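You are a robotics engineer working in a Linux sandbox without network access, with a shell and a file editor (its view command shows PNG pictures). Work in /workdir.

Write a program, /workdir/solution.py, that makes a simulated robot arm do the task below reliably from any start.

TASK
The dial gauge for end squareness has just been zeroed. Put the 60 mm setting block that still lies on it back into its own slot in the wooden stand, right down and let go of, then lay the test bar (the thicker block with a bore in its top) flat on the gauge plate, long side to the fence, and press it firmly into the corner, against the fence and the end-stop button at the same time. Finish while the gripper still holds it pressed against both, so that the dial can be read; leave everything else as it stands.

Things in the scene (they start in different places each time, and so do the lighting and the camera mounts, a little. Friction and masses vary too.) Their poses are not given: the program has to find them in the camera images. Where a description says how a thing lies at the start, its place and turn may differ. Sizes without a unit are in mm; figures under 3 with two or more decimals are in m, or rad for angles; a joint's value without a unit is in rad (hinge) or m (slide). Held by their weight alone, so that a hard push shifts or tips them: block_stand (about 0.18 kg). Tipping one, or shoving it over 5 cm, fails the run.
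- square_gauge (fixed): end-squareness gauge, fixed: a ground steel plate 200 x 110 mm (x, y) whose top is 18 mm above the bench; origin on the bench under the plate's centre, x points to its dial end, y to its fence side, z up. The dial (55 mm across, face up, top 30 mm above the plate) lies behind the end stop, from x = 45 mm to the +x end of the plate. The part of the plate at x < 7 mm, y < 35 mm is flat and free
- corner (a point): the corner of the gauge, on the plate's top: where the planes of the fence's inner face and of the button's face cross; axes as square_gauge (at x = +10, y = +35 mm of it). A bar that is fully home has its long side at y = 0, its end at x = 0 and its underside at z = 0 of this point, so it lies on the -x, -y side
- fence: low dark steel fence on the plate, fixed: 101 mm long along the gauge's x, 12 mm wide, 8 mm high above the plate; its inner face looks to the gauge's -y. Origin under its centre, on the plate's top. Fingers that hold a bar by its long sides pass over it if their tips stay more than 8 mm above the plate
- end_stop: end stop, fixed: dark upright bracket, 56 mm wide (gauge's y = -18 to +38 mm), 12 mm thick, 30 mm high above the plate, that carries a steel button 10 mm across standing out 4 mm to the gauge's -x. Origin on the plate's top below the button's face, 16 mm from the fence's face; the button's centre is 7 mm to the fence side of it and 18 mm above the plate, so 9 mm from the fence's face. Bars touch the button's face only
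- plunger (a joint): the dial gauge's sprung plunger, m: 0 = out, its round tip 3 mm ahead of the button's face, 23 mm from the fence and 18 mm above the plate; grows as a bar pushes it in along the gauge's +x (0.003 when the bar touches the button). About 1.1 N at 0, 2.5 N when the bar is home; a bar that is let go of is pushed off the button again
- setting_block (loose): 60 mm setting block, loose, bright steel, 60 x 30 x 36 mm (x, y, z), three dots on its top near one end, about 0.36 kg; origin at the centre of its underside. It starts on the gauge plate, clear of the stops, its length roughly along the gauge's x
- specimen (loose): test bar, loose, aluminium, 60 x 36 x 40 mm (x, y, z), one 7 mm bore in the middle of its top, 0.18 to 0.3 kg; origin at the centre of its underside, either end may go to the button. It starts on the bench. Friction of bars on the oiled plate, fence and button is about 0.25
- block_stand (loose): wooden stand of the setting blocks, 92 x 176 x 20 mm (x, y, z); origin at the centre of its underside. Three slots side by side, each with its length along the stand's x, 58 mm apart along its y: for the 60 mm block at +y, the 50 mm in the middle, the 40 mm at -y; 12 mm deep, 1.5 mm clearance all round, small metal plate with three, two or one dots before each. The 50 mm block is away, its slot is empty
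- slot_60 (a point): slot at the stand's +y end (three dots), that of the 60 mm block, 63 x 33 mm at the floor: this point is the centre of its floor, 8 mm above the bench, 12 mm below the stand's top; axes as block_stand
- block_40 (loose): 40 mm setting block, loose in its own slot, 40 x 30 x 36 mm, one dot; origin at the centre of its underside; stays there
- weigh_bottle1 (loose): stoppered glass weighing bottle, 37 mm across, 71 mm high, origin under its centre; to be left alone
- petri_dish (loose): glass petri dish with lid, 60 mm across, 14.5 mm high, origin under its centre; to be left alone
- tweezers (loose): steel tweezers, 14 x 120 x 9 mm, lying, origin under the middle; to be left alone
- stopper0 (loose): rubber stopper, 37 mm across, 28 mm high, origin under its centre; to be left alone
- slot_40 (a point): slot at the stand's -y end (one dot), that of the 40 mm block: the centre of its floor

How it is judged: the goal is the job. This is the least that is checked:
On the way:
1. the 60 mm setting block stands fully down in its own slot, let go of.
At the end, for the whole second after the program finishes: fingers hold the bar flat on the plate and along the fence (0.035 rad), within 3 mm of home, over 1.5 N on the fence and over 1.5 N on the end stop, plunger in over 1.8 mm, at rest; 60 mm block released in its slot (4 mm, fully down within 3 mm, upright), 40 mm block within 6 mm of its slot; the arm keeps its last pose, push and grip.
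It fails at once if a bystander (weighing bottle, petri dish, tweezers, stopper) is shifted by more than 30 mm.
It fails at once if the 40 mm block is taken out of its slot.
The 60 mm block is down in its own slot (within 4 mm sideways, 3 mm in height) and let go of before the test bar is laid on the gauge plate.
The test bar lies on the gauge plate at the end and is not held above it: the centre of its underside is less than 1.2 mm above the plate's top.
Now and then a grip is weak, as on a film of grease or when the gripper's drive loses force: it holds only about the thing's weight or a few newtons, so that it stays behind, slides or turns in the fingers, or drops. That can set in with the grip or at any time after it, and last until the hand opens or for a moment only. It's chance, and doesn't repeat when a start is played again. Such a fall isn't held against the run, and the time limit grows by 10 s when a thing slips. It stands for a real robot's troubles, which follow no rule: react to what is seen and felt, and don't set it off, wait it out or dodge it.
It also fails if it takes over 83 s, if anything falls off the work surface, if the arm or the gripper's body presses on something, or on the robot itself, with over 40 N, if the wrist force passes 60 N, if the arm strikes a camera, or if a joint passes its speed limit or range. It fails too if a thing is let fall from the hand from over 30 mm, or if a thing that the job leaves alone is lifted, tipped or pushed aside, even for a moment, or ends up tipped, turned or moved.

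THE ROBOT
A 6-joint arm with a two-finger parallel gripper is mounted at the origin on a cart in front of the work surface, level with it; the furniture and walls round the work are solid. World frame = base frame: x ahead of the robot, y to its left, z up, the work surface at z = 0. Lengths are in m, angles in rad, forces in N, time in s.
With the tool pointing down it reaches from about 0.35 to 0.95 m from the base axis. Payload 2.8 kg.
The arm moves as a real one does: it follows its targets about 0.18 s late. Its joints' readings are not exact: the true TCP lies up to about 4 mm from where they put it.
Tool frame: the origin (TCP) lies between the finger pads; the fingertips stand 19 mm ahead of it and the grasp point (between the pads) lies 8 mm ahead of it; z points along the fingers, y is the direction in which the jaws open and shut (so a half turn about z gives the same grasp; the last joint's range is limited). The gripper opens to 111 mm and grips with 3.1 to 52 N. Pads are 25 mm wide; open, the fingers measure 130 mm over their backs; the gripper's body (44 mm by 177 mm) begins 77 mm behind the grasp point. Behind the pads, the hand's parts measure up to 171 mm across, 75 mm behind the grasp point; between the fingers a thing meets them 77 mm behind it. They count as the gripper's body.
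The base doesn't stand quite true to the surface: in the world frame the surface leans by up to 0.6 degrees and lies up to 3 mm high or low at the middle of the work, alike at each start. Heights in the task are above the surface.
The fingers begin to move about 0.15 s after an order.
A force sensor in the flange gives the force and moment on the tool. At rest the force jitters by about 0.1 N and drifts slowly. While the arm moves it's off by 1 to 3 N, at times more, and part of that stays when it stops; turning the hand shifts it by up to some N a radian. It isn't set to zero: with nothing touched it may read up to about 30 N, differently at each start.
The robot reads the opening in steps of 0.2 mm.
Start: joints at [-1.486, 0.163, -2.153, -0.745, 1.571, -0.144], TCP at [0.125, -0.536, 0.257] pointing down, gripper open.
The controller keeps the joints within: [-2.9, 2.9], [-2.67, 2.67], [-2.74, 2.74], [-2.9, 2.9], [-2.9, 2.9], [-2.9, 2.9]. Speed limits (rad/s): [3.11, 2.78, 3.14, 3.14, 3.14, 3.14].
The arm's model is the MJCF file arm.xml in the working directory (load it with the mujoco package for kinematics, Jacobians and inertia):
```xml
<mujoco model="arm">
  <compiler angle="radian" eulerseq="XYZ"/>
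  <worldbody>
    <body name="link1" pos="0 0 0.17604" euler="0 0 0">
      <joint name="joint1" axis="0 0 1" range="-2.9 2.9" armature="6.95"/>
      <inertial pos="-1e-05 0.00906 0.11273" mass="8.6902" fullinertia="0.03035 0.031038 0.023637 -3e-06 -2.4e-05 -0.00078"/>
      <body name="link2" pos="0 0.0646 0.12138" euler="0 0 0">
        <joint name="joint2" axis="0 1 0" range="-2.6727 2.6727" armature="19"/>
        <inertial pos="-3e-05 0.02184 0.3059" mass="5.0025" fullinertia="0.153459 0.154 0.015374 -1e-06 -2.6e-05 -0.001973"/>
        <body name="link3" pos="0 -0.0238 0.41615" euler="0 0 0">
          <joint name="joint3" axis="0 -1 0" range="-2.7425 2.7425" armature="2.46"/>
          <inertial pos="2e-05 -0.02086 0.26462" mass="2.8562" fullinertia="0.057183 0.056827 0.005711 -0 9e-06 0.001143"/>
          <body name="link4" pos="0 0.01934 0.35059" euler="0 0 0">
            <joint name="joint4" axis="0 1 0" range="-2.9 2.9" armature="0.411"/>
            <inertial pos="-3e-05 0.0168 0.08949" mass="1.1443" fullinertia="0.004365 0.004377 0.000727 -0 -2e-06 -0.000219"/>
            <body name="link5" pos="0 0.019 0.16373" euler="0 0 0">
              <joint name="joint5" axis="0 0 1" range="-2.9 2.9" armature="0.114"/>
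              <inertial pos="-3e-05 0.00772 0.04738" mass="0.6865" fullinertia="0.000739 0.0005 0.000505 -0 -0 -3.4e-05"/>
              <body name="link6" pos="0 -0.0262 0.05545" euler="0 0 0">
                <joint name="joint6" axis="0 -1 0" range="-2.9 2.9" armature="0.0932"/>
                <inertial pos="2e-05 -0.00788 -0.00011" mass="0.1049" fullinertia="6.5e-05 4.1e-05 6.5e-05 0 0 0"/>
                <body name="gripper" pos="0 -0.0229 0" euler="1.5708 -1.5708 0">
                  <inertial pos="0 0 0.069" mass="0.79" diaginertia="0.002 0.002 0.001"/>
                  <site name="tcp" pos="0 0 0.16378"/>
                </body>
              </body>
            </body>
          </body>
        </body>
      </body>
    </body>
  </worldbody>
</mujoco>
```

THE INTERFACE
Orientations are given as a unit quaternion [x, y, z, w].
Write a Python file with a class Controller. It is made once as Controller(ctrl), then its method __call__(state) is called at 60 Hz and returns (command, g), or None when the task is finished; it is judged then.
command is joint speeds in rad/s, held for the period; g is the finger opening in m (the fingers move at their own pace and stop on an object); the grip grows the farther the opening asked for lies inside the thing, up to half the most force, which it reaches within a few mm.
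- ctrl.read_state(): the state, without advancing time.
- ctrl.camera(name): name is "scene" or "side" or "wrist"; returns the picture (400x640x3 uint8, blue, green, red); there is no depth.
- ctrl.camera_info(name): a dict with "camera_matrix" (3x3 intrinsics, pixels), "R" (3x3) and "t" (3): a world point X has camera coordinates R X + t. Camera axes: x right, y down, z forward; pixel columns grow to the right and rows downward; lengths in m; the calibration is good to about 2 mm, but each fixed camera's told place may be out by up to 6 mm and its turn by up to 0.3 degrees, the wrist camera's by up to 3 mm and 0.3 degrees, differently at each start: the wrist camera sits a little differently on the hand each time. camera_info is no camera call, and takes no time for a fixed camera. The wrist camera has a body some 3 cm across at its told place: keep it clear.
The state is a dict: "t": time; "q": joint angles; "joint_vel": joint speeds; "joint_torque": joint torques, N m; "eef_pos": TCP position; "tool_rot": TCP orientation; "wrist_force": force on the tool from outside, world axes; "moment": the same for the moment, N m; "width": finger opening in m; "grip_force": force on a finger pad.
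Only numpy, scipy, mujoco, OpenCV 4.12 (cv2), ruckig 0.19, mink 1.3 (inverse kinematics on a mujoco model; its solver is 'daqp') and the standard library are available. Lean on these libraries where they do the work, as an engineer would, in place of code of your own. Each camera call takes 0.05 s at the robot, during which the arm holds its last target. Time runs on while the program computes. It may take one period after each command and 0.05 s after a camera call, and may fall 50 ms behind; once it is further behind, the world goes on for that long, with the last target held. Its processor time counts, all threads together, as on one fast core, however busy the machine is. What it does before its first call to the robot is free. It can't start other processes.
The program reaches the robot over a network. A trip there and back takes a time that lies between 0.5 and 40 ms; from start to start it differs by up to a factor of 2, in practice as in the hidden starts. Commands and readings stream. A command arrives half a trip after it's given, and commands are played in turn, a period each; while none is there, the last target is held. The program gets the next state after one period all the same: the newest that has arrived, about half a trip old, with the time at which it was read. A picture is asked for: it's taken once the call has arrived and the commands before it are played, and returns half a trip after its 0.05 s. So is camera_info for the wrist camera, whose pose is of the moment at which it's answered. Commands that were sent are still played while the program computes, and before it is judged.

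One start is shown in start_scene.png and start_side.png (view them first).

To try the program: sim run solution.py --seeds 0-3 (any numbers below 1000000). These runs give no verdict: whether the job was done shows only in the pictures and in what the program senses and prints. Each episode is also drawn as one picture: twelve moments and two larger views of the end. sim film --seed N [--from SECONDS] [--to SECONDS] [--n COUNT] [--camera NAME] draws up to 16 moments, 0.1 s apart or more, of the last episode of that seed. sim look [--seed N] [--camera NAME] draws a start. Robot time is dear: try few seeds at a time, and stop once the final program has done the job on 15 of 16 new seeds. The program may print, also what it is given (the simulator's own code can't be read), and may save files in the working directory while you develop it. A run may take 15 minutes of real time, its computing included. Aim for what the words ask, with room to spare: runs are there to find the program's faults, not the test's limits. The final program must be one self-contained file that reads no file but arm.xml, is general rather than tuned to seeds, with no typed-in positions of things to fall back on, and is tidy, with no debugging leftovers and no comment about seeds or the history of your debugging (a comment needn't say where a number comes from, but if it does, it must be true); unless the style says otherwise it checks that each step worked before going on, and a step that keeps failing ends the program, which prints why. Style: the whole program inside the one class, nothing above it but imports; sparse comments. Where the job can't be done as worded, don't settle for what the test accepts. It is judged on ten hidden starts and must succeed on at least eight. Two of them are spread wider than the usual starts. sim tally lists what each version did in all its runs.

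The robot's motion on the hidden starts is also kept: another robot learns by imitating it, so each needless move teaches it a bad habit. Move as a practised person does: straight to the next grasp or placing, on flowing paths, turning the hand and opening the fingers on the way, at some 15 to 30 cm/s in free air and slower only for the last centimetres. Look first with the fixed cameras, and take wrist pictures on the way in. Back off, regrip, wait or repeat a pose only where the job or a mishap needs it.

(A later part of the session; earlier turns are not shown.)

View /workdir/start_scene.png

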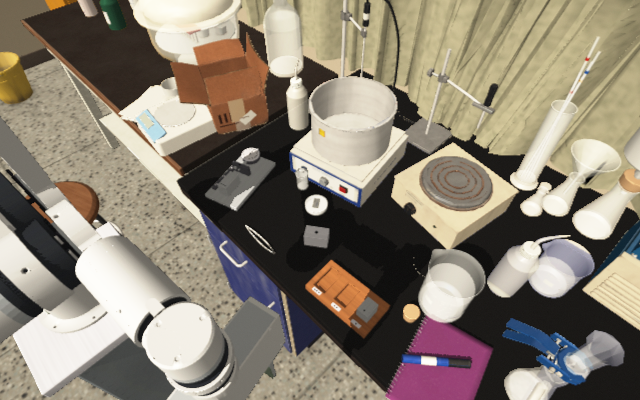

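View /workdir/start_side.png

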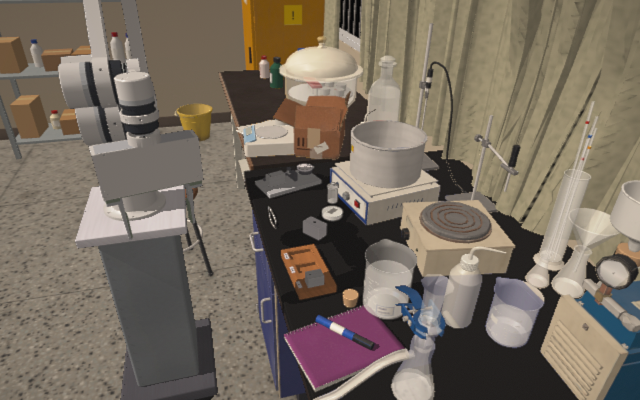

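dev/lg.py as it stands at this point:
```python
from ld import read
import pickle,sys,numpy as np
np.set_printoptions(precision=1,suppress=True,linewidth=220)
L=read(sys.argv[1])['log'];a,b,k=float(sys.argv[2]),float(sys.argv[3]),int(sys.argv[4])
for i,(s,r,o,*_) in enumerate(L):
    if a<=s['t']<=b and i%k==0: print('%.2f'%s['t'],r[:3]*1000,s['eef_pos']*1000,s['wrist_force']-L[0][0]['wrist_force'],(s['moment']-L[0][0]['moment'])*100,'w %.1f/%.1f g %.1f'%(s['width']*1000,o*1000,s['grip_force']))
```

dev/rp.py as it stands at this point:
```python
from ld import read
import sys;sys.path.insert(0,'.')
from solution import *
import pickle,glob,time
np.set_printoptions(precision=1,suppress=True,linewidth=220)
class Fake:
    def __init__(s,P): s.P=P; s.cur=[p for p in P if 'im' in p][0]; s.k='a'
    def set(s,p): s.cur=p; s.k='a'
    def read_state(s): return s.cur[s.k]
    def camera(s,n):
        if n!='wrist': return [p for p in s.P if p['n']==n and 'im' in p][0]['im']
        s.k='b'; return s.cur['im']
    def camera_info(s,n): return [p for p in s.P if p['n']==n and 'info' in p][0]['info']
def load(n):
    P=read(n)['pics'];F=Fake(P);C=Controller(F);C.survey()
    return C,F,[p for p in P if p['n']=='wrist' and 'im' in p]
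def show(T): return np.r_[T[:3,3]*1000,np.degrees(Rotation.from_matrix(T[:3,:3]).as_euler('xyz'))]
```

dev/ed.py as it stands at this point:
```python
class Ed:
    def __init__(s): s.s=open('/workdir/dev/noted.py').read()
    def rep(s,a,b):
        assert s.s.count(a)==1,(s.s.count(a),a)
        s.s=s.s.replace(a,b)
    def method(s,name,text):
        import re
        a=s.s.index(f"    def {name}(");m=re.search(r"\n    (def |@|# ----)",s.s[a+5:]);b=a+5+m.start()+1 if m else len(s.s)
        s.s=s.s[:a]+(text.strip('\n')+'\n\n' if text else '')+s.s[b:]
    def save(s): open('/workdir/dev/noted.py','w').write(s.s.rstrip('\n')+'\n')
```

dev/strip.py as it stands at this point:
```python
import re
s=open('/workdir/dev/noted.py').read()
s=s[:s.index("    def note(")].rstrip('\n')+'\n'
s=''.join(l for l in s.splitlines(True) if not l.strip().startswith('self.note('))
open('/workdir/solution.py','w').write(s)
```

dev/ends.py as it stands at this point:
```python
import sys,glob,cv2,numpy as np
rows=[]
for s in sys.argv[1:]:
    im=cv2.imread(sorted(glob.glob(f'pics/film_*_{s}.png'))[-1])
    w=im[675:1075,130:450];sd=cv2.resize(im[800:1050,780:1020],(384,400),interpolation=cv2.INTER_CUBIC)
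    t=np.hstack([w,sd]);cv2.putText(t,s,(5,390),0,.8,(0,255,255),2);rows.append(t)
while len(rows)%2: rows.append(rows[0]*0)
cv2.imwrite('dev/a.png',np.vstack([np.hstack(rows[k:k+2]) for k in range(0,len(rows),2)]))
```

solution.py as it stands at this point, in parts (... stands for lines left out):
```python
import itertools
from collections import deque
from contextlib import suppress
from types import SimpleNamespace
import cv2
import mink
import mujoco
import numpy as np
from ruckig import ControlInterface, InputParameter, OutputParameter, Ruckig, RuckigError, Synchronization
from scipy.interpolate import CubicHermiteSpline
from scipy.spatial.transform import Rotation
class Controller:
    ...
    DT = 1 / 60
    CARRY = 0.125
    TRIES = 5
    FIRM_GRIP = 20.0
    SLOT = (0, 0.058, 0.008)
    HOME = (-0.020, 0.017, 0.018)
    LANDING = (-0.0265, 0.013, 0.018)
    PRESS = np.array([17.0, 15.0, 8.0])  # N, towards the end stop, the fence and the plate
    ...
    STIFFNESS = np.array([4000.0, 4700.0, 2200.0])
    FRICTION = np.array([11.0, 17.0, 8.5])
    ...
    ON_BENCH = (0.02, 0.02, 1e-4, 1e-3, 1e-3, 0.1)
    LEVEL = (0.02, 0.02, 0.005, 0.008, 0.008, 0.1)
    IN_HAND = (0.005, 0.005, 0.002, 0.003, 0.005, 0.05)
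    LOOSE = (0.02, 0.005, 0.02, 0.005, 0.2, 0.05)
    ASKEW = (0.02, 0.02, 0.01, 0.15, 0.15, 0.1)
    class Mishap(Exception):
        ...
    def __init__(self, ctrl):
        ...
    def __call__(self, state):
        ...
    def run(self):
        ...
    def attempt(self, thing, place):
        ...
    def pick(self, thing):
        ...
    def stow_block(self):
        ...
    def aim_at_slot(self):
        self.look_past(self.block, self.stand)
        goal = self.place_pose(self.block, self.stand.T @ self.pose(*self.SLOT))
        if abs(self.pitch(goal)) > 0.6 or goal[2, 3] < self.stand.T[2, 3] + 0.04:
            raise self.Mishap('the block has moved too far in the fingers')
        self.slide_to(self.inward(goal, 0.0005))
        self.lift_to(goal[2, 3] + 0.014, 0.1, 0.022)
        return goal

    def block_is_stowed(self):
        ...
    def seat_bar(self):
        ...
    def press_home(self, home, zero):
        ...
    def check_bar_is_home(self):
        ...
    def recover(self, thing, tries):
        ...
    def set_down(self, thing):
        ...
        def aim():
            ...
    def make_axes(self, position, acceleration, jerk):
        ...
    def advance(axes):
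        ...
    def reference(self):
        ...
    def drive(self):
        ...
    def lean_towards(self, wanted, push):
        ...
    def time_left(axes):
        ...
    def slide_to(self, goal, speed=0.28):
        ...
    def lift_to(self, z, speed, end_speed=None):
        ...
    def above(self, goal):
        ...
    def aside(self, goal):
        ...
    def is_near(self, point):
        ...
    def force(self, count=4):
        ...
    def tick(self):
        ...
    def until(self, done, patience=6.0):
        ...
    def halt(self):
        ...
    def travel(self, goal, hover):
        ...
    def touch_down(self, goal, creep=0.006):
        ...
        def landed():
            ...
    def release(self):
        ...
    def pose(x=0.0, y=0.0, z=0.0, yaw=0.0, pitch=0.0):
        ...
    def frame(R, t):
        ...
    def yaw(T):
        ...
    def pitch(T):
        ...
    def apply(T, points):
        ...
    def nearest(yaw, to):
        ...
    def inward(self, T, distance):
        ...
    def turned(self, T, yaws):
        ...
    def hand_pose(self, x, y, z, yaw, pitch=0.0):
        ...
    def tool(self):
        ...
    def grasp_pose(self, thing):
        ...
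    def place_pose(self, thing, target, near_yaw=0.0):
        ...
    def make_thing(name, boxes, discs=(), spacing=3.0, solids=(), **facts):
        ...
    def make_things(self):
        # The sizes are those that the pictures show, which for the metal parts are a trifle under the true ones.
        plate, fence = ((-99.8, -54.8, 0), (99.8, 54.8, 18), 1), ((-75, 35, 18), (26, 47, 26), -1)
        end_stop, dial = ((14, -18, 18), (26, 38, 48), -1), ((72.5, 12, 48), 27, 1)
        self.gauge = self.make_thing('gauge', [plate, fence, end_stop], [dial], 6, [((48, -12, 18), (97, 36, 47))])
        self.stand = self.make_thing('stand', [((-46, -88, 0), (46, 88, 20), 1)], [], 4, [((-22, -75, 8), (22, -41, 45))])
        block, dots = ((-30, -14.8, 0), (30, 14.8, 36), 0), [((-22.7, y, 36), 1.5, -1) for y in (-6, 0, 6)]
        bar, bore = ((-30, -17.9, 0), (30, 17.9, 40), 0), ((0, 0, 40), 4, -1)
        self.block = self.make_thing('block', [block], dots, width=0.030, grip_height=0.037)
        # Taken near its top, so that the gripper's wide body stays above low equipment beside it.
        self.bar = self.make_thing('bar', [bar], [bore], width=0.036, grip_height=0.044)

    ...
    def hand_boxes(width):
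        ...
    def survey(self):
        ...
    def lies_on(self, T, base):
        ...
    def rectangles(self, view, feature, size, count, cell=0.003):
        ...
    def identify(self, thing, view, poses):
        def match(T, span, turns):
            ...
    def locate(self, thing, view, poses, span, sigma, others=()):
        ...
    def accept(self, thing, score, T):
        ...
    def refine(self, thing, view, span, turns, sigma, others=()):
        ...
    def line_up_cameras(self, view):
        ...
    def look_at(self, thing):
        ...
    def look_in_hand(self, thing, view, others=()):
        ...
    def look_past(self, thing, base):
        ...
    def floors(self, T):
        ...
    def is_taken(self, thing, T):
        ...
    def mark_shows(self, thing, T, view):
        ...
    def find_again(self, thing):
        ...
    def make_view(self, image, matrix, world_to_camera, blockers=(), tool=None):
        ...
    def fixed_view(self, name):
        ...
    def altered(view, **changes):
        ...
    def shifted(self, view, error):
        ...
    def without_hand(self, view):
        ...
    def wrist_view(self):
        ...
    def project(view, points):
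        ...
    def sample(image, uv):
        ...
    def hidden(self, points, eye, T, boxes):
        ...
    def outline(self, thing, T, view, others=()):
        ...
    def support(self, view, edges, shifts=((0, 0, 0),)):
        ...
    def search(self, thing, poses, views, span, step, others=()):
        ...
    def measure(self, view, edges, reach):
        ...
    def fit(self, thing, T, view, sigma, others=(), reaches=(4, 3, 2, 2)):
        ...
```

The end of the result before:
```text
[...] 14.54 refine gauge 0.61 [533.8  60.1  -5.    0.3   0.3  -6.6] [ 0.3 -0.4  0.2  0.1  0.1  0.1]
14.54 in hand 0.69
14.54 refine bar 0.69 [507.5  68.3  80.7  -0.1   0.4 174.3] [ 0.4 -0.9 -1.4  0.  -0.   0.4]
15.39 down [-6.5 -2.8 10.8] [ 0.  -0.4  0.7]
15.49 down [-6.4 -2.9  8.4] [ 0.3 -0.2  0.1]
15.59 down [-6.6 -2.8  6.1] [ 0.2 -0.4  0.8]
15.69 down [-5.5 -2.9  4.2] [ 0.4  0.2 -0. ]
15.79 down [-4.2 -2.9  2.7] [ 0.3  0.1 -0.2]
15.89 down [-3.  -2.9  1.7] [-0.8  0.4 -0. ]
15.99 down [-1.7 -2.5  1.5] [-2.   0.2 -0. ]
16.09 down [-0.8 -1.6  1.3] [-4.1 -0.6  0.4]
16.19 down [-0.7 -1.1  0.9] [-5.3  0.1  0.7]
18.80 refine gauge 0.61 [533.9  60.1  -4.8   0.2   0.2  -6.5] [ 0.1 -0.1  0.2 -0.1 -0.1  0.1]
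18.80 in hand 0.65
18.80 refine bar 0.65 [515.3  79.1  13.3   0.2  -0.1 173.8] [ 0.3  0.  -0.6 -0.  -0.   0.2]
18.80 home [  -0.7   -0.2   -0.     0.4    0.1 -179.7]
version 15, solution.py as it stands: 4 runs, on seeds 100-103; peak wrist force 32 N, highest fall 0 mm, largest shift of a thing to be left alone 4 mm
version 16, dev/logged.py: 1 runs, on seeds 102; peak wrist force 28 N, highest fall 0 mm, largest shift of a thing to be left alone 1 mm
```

```bash
cd /workdir && python dev/lg.py 247694521 9.5 10.8 2 | cut -c1-140; for n in 246069891 246069730 244753031 244753030; do t=$(grep 'in slot' dev/runs/$n.txt | tail -1 | cut -d' ' -f1); echo $n; python dev/lg.py $n $(python -c "print($t-.45,$t+.55)") 5 | cut -c1-140; done
```

```text
9.53 [ 533.5 -250.3   36.8] [ 533.9 -250.9   38.7] [ 0.8 -0.3 -3.4] [ 0.6  0.2 -7.6] w 30.0/18.0 g 25.9
9.56 [ 533.5 -250.3   36.6] [ 533.9 -250.9   38.5] [ 0.4  0.1 -3.7] [ 1.   1.  -7.1] w 30.0/18.0 g 25.9
9.59 [ 533.5 -250.3   36.4] [ 533.9 -250.9   38.2] [ 0.1  0.2 -3.5] [ 0.1 -0.6 -6.9] w 30.0/18.0 g 25.9
9.62 [ 533.5 -250.3   36.2] [ 533.8 -250.9   38. ] [-0.1 -0.  -3.6] [ 0.4  1.1 -6.7] w 30.0/18.0 g 25.9
9.66 [ 533.5 -250.3   36. ] [ 533.9 -250.9   37.9] [-0.7  0.7  0.4] [14.6 10.4 -6.1] w 30.0/18.0 g 25.9
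9.69 [ 533.5 -250.3   35.8] [ 534.1 -251.    37.9] [-0.1  0.4  0.7] [15.6  8.9 -5.1] w 30.0/50.0 g 25.9
9.72 [ 533.5 -250.3   35.8] [ 534.3 -251.1   37.9] [-0.9  0.5  3.7] [25.  20.7 -5.6] w 30.0/50.0 g 25.9
9.76 [ 533.5 -250.3   36.1] [ 534.4 -251.2   37.9] [-1.2  1.   5.1] [33.  28.9 -5.7] w 30.0/50.0 g 25.9
9.79 [ 533.5 -250.3   36.7] [ 534.5 -251.3   37.9] [-1.8  1.2  7.3] [41.3 38.6 -5.2] w 30.0/50.0 g 25.9
9.82 [ 533.5 -250.3   37.4] [ 534.6 -251.4   37.9] [-5.2  3.1 12.5] [ 80.6 106.8  -6. ] w 30.0/50.0 g 26.0
9.86 [ 533.5 -250.3   37.7] [ 534.7 -251.4   37.8] [-4.8  3.4 13.7] [ 90.3 101.4 -11. ] w 30.0/50.0 g 26.0
9.89 [ 533.5 -250.3   37.7] [ 534.7 -251.5   37.8] [ 0.3 -2.7  2.8] [-48.7  -8.4  -6.7] w 30.9/50.0 g 1.6
9.93 [ 533.5 -250.3   37.7] [ 534.7 -251.5   37.8] [-0.1 -1.7  2.3] [-37.7   0.2  -5.4] w 33.3/50.0 g 1.3
10.03 [ 533.5 -250.3   37.8] [ 534.7 -251.5   37.8] [ 0.1 -3.   4.8] [-64.3   0.6  -4.2] w 45.1/56.0 g 2.2
10.07 [ 533.5 -250.3   38.1] [ 534.7 -251.5   37.9] [-0.2 -3.4  5.2] [-71.3   1.   -5.3] w 47.5/56.0 g 2.5
10.10 [ 533.5 -250.3   39. ] [ 534.7 -251.6   37.9] [ 0.2 -3.2  5.5] [-70.5   0.1  -4.7] w 48.8/56.0 g 2.6
10.13 [ 533.5 -250.3   40.8] [ 534.7 -251.5   37.9] [ 0.1 -3.3  5.4] [-69.4   0.6  -5. ] w 49.3/56.0 g 2.6
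10.17 [ 533.5 -250.3   43.5] [ 534.7 -251.5   37.9] [-0.1 -3.3  5.5] [-67.9  -0.5  -5.6] w 49.7/56.0 g 2.5
10.20 [ 533.5 -250.3   47. ] [ 534.7 -251.6   37.9] [-0.  -3.7  5.2] [-72.4  -0.4  -4.6] w 49.9/56.0 g 2.5
10.23 [ 533.5 -250.3   51.5] [ 534.7 -251.5   37.9] [ 0.  -3.3  5.4] [-71.    0.1  -4.8] w 51.9/56.0 g 2.5
10.27 [ 533.5 -250.3   56.8] [ 534.7 -251.4   37.9] [ 0.1 -0.2  2. ] [-23.8  -5.6  -6.7] w 53.9/56.0 g 0.9
10.30 [ 533.5 -250.3   62.9] [ 534.3 -251.2   37.9] [-0.1  0.3 -0.5] [-0.1 -0.4 -7.3] w 55.0/56.0 g 0.0
10.33 [ 533.5 -250.3   69.4] [ 533.8 -250.9   38.5] [-0.8  0.4 -1.2] [ 0.7  1.5 -6.3] w 55.4/56.0 g 0.0
10.37 [ 533.4 -250.1   76. ] [ 533.7 -250.8   40.4] [-0.4 -0.2 -1.1] [ 0.9  0.7 -7.6] w 55.8/56.0 g 0.0
10.40 [ 533.1 -249.7   82.7] [ 533.9 -251.    43.6] [ 0.7  0.4 -2.4] [ 0.9  0.9 -6.7] w 55.8/56.0 g 0.0
10.43 [ 532.4 -248.7   89.4] [ 534.5 -251.3   48.2] [ 0.3  0.8 -1.9] [ 0.8  1.2 -7.1] w 55.8/56.0 g 0.0
10.47 [ 531.1 -246.9   96. ] [ 535.3 -251.8   53.8] [ 0.4  1.2 -0.6] [-0.3 -0.  -6.4] w 56.1/56.0 g 0.0
10.50 [ 529.2 -244.4  102.4] [ 535.9 -252.2   60.1] [ 1.3 -0.6  0.6] [-1.1 -1.8 -7.4] w 56.1/56.0 g 0.0
10.53 [ 526.8 -241.1  108.2] [ 536.2 -252.4   66.6] [ 0.7 -0.7  0.1] [-2.1 -1.9 -7.5] w 56.1/56.0 g 0.0
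10.57 [ 523.8 -237.   113.1] [ 536.1 -252.4   73.4] [ 0.4 -0.1 -0. ] [-0.8 -1.5 -6.3] w 56.1/56.0 g 0.0
10.60 [ 520.3 -232.2  117.2] [ 535.7 -252.1   80.2] [ 0.7 -0.3 -0.7] [-1.9 -2.2 -7.4] w 56.1/56.0 g 0.0
10.63 [ 516.2 -226.5  120.4] [ 534.9 -251.6   87.1] [ 0.3 -0.6  0.4] [-2.2 -2.6 -7. ] w 56.1/56.0 g 0.0
10.67 [ 511.5 -220.1  122.7] [ 533.5 -250.7   93.8] [-0.  -0.6 -0.4] [-4.2 -1.  -7.1] w 56.1/56.0 g 0.0
10.70 [ 506.4 -213.1  124.1] [ 531.7 -249.   100.3] [ 0.3 -2.4 -0.4] [-5.1 -1.1 -7.8] w 56.1/56.0 g 0.0
10.73 [ 501.  -205.7  124.8] [ 529.5 -246.5  106.4] [ 2.  -0.2  0.6] [-4.3 -2.2 -6.7] w 56.1/56.0 g 0.0
10.77 [ 495.5 -198.2  125. ] [ 526.8 -243.1  111.9] [ 1.6 -0.6  0.3] [-5.3 -2.3 -7.2] w 56.1/56.0 g 0.0
10.80 [ 490.  -190.7  125. ] [ 523.7 -238.8  116.6] [ 1.7 -1.3  0.6] [-4.3 -1.9 -6.6] w 56.1/56.0 g 0.0
246069891
8.95 [505.7  42.4  42.8] [506.3  42.5  44.6] [-0.5 -0.4 -3.2] [ -6.   -4.4 -27.5] w 30.0/18.0 g 25.9
9.03 [505.7  42.4  42.3] [506.2  42.5  44. ] [-0.3 -0.1 -2.9] [ -5.4  -5.9 -27.2] w 30.0/18.0 g 25.9
9.12 [505.7  42.4  42. ] [506.6  42.5  43.9] [-1.8 -0.4  4.8] [  2.2  36.2 -27.2] w 30.0/50.0 g 25.9
9.20 [505.7  42.4  43.2] [507.   42.5  43.9] [-5.  -0.5 12.1] [  9.6 106.2 -31.8] w 30.0/50.0 g 26.0
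9.28 [505.7  42.4  43.7] [507.   42.5  43.8] [-1.3 -0.7  0.4] [ -4.4   2.5 -29. ] w 31.3/50.0 g 0.0
9.44 [505.7  42.4  44.1] [507.1  42.5  43.8] [-0.1 -0.8  0.7] [ -2.2  -3.6 -30.1] w 47.1/56.0 g 0.0
9.53 [505.7  42.4  48.1] [507.1  42.5  43.8] [ 0.1 -0.9  0.7] [ -1.9  -4.5 -30.3] w 49.5/56.0 g 0.0
9.61 [505.7  42.4  57.5] [506.4  42.5  43.1] [ 0.4 -0.2  0.5] [ -5.3  -3.8 -29.3] w 52.6/56.0 g 0.0
9.69 [505.7  42.4  72.1] [505.7  42.6  44.4] [-0.2 -0.6 -0.8] [ -5.6  -3.8 -27.3] w 55.4/56.0 g 0.0
9.78 [505.8  41.8  88.7] [506.5  42.5  51.5] [ 0.1 -0.2 -1.6] [ -5.2  -3.6 -27.6] w 55.8/56.0 g 0.0
9.86 [506.6  37.9 104.8] [508.4  42.4  64.5] [-0.7 -1.1  0.5] [ -2.1  -6.5 -29.5] w 56.1/56.0 g 0.0
246069730
9.07 [505.4  94.1  42.8] [506.   94.1  44.6] [ 1.5 -1.7 -3.3] [ -7.9  11.9 -37.7] w 30.0/18.0 g 26.0
9.15 [505.4  94.1  42.3] [506.1  94.1  44.1] [ 0.3 -2.2  1. ] [-11.9  38.6 -36.7] w 30.0/18.0 g 26.0
9.23 [505.4  94.1  42.2] [506.5  94.1  44.1] [-0.4 -1.8  4.6] [ -2.6  53.1 -36.5] w 30.0/50.0 g 26.0
9.32 [505.4  94.1  43.6] [506.9  94.1  44.1] [-3.3 -2.4 11.9] [-12.  117.5 -47.7] w 30.0/50.0 g 26.0
9.40 [505.4  94.1  43.9] [507.   94.1  44. ] [ 1.  -1.1  0.2] [ -9.1   8.5 -37.7] w 32.0/50.0 g 0.0
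9.56 [505.4  94.1  44.3] [507.   94.1  44. ] [ 1.1 -1.5  0.1] [ -9.   11.2 -37. ] w 47.5/56.0 g 0.0
9.64 [505.4  94.1  48.3] [507.   94.1  44. ] [ 1.2 -1.6  0. ] [ -8.5  10.6 -37.5] w 49.5/56.0 g 0.0
9.72 [505.4  94.1  57.7] [506.2  94.1  43.2] [ 1.6 -1.4  0.4] [ -8.1  11.6 -38.5] w 51.9/56.0 g 0.0
9.81 [505.4  94.1  72.3] [505.5  94.1  44.3] [ 0.6 -1.7 -0.1] [ -9.   12.2 -37.9] w 55.2/56.0 g 0.0
9.89 [506.   93.5  88.9] [506.2  94.1  50.9] [ 1.8 -1.7 -0.2] [ -8.6  12.2 -37.9] w 55.8/56.0 g 0.0
9.97 [508.2  89.6 105. ] [508.   94.1  63.3] [ 1.5 -1.6  0. ] [ -8.6   9.9 -36.9] w 56.1/56.0 g 0.0
10.06 [510.6  80.8 117. ] [509.3  94.2  79.2] [ 0.5 -0.2 -0. ] [ -9.2   8.6 -39.3] w 56.1/56.0 g 0.0
244753031
10.45 [ 465.1 -420.1   36.2] [ 465.2 -420.4   37.8] [ 1.3  1.  -2.9] [-2.3  8.6  9.1] w 30.0/18.0 g 25.9
10.53 [ 465.1 -420.1   35.7] [ 465.5 -420.7   37.7] [0.9 1.8 1.4] [16.4 30.4  8. ] w 30.0/50.0 g 25.9
10.62 [ 465.1 -420.1   36.7] [ 465.7 -421.    37.7] [0.1 1.5 5.2] [34.2 47.9  6.9] w 30.0/50.0 g 25.9
10.70 [ 465.1 -420.1   37.5] [ 465.8 -421.1   37.5] [ 1.5 -0.2  0.5] [-9.1  5.4  8.6] w 30.4/50.0 g 0.0
10.85 [ 465.1 -420.1   37.7] [ 465.8 -421.1   37.4] [ 1.4 -0.2  0.3] [-4.1  5.6  8.2] w 45.1/56.0 g 0.0
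10.93 [ 465.1 -420.1   40.7] [ 465.8 -421.1   37.4] [ 1.9 -0.1  0.2] [-4.7  5.2  9. ] w 49.1/56.0 g 0.0
11.02 [ 465.1 -420.1   49. ] [ 465.8 -421.1   37.4] [ 1.5 -0.2  0.1] [-5.2  4.8  8.1] w 51.2/56.0 g 0.0
11.10 [ 465.1 -420.1   62.7] [ 465.4 -420.6   37.7] [ 1.1  0.5 -0.7] [-4.2  5.4  8.6] w 55.2/56.0 g 0.0
11.18 [ 465.2 -419.8   79.2] [ 465.5 -420.8   43.1] [ 0.3  0.8 -1. ] [-4.5  5.8  9.2] w 55.8/56.0 g 0.0
11.27 [ 467.  -417.1   95.8] [ 466.7 -422.1   55.9] [ 2.5 -0.5 -0.6] [-5.4  3.2  8.2] w 56.1/56.0 g 0.0
11.35 [ 471.5 -409.9  110.6] [ 467.3 -422.8   72.2] [1.4 0.5 0.4] [-4.9  5.2 10.8] w 56.1/56.0 g 0.0
244753030
14.72 [576.4 112.5  41.7] [576.3 112.5  43.2] [ 0.8  0.1 -3.4] [ -0.7  -3.6 -14.1] w 29.8/18.0 g 26.0
14.80 [576.4 112.5  41.2] [576.7 112.5  43. ] [-1.  0.  0.] [  1.7  22.5 -12.2] w 29.8/50.0 g 26.0
14.88 [576.4 112.5  41.7] [577.2 112.5  42.9] [-1.2 -0.4  3.7] [  0.6  33.6 -11.9] w 29.8/50.0 g 26.0
14.97 [576.4 112.5  42.7] [577.5 112.6  42.7] [-0.3  0.4  4.3] [  9.7  14.5 -12.6] w 29.8/50.0 g 26.0
15.12 [576.4 112.5  42.8] [577.4 112.5  42.5] [0.8 0.  0.4] [ -1.9  -4.7 -13.3] w 43.1/56.0 g 0.0
15.20 [576.4 112.5  44.9] [577.4 112.5  42.5] [ 0.  -0.  -0.2] [ -1.2  -4.9 -13.4] w 48.8/56.0 g 0.0
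15.28 [576.4 112.5  52.1] [577.4 112.5  42.5] [ 0.2 -0.2  0.3] [ -2.   -4.2 -13.4] w 50.4/56.0 g 0.0
15.37 [576.4 112.5  64.8] [577.  112.5  42.6] [ 0.3 -0.1 -0.8] [ -1.5  -4.3 -13.7] w 54.8/56.0 g 0.0
15.45 [576.3 112.4  81.1] [576.6 112.5  46.5] [ 0.1  0.3 -1.2] [ -3.1  -3.7 -13.7] w 55.8/56.0 g 0.0
15.53 [575.  110.1  97.7] [578.  112.6  57.8] [ 1.  -0.4 -0.1] [ -3.1  -4.6 -14. ] w 56.1/56.0 g 0.0
15.62 [573.6 103.3 112. ] [579.9 112.6  73.9] [ 1.1  1.1 -0.4] [ -0.   -8.3 -14.2] w 56.1/56.0 g 0.0
```

```bash
cd /workdir && cat > dev/t13.py <<'EOF'
from rp import *
ims=[]
for n in ('247694521','246069891','236149403','244753031'):
    C,F,W=load(n);w=[p for p in W if abs(p['b']['width']-.056)<.001][0];F.set(w);v=C.wrist_view()
    print(n,show(np.linalg.inv(C.wrist_mount)),C.wrist_matrix.ravel()[[0,2,4,5]])
    k=4;im=cv2.resize(w['im'][205:345,205:435],None,fx=k,fy=k,interpolation=cv2.INTER_CUBIC);im=(255*(im/255)**.7).astype(np.uint8);h=w['b']['width']/2
    for s in (-1,1):
        P=np.array([[x,s*h,z] for x,z in ((.0125,.019),(-.0125,.019),(-.0125,-.003),(.0125,-.003))])
        uv=C.project(v,C.apply(v.tool,P))[0]
        cv2.polylines(im,[((uv-[205,205]+.5)*k-.5).round().astype(np.int32)],True,(0,0,255),1)
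    ims.append(im)
cv2.imwrite('dev/a.png',np.vstack([np.hstack(ims[:2]),np.hstack(ims[2:])]))
EOF
python dev/t13.py
```

View /workdir/dev/a.png

```text
247694521 [  75.2    9.  -142.3  -15.6   -0.    90. ] [288.2 320.4 288.2 198.7]
246069891 [  75.2    9.1 -142.3  -15.6   -0.    90. ] [288.2 320.4 288.2 198.7]
236149403 [  75.2    9.1 -142.3  -15.6   -0.    90. ] [288.2 320.4 288.2 198.7]
244753031 [  75.2    9.  -142.3  -15.6   -0.    90. ] [288.2 320.4 288.2 198.7]
```

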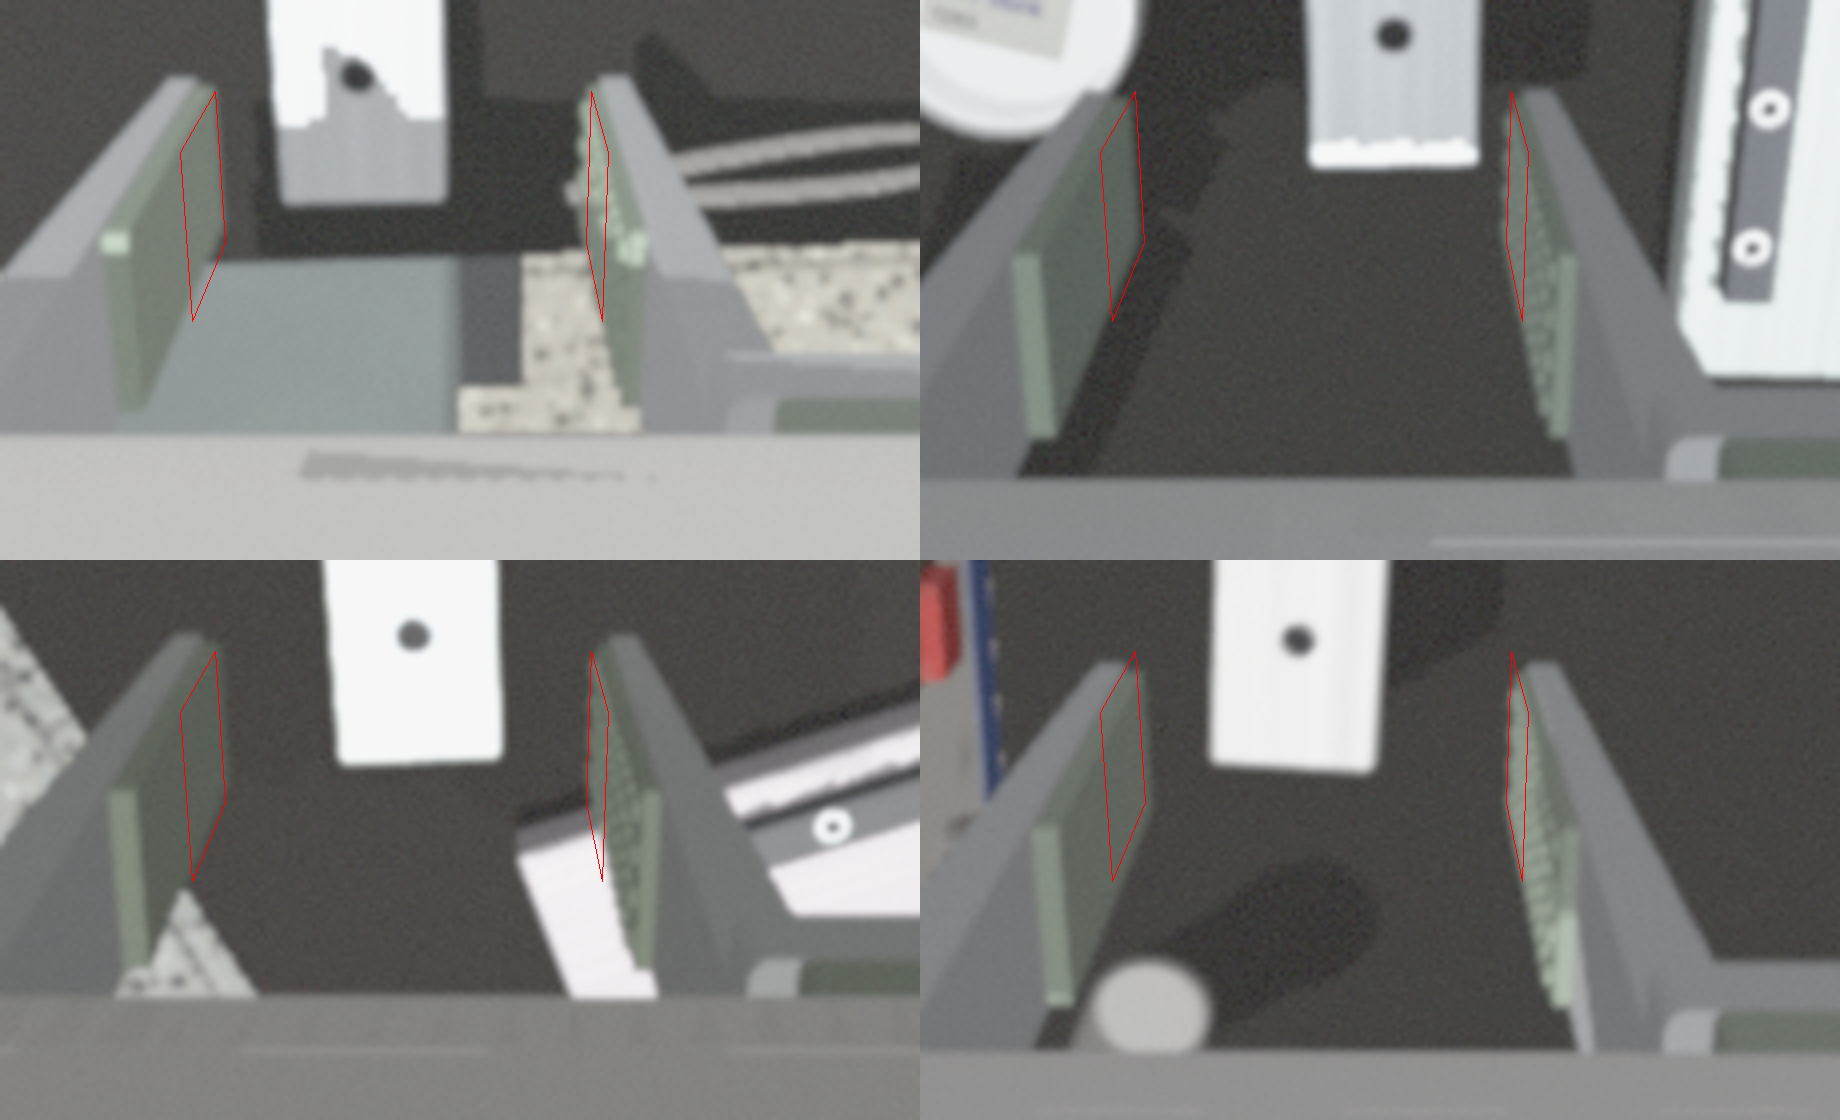

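```bash
cd /workdir && cat > dev/e18.py <<'EOF'
from ed import Ed
e=Ed()
e.rep("""        self.block = self.make_thing('block', [block], dots, width=0.030, grip_height=0.037)
        # Taken near its top, so that the gripper's wide body stays above low equipment beside it.
""","""        # Both are taken high: the fingertips must clear the stand, and the gripper's wide body low equipment.
        self.block = self.make_thing('block', [block], dots, width=0.030, grip_height=0.0415)
""")
e.rep("goal[2, 3] < self.stand.T[2, 3] + 0.04:","goal[2, 3] < self.stand.T[2, 3] + 0.044:")
e.save()
EOF
cd dev && python e18.py && python strip.py && cd .. && sim run solution.py --seeds 102,104-106; sim tally | tail -1; python dev/ends.py 102 104 105 106
```

View /workdir/dev/a.png

```text
seed 102: ran (24.95 s, 0.36 s of it while the program computed)
  peaks (forces smoothed over 0.04 s; joint_speed as a share of its limit): {'wrist_N': 28.19, 'joint_speed': 0.37}
  printed:
    13.1 s: the grip on the bar is weak
    13.5 s: the bar slipped out of the fingers
    Done: the block is in its slot and the bar is pressed home.
seed 104: ran (21.13 s, 0.33 s of it while the program computed)
  peaks (forces smoothed over 0.04 s; joint_speed as a share of its limit): {'wrist_N': 30.04, 'joint_speed': 0.36}
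  printed:
    Done: the block is in its slot and the bar is pressed home.
seed 105: ran (22.3 s, 0.32 s of it while the program computed)
  peaks (forces smoothed over 0.04 s; joint_speed as a share of its limit): {'wrist_N': 29.67, 'joint_speed': 0.53}
  printed:
    Done: the block is in its slot and the bar is pressed home.
seed 106: ran (29.67 s, 0.4 s of it while the program computed)
  peaks (forces smoothed over 0.04 s; joint_speed as a share of its limit): {'wrist_N': 31.48, 'joint_speed': 0.23}
  printed:
    19.0 s: the grip on the bar gives way
    Done: the block is in its slot and the bar is pressed home.
seed 102 drawn, picture: /workdir/pics/film_44_102.png
seed 104 drawn, picture: /workdir/pics/film_44_104.png
seed 105 drawn, picture: /workdir/pics/film_44_105.png
seed 106 drawn, picture: /workdir/pics/film_44_106.png
4 run
version 17, solution.py as it stands: 4 runs, on seeds 102,104-106; peak wrist force 32 N, highest fall 0 mm, largest shift of a thing to be left alone 0 mm
```

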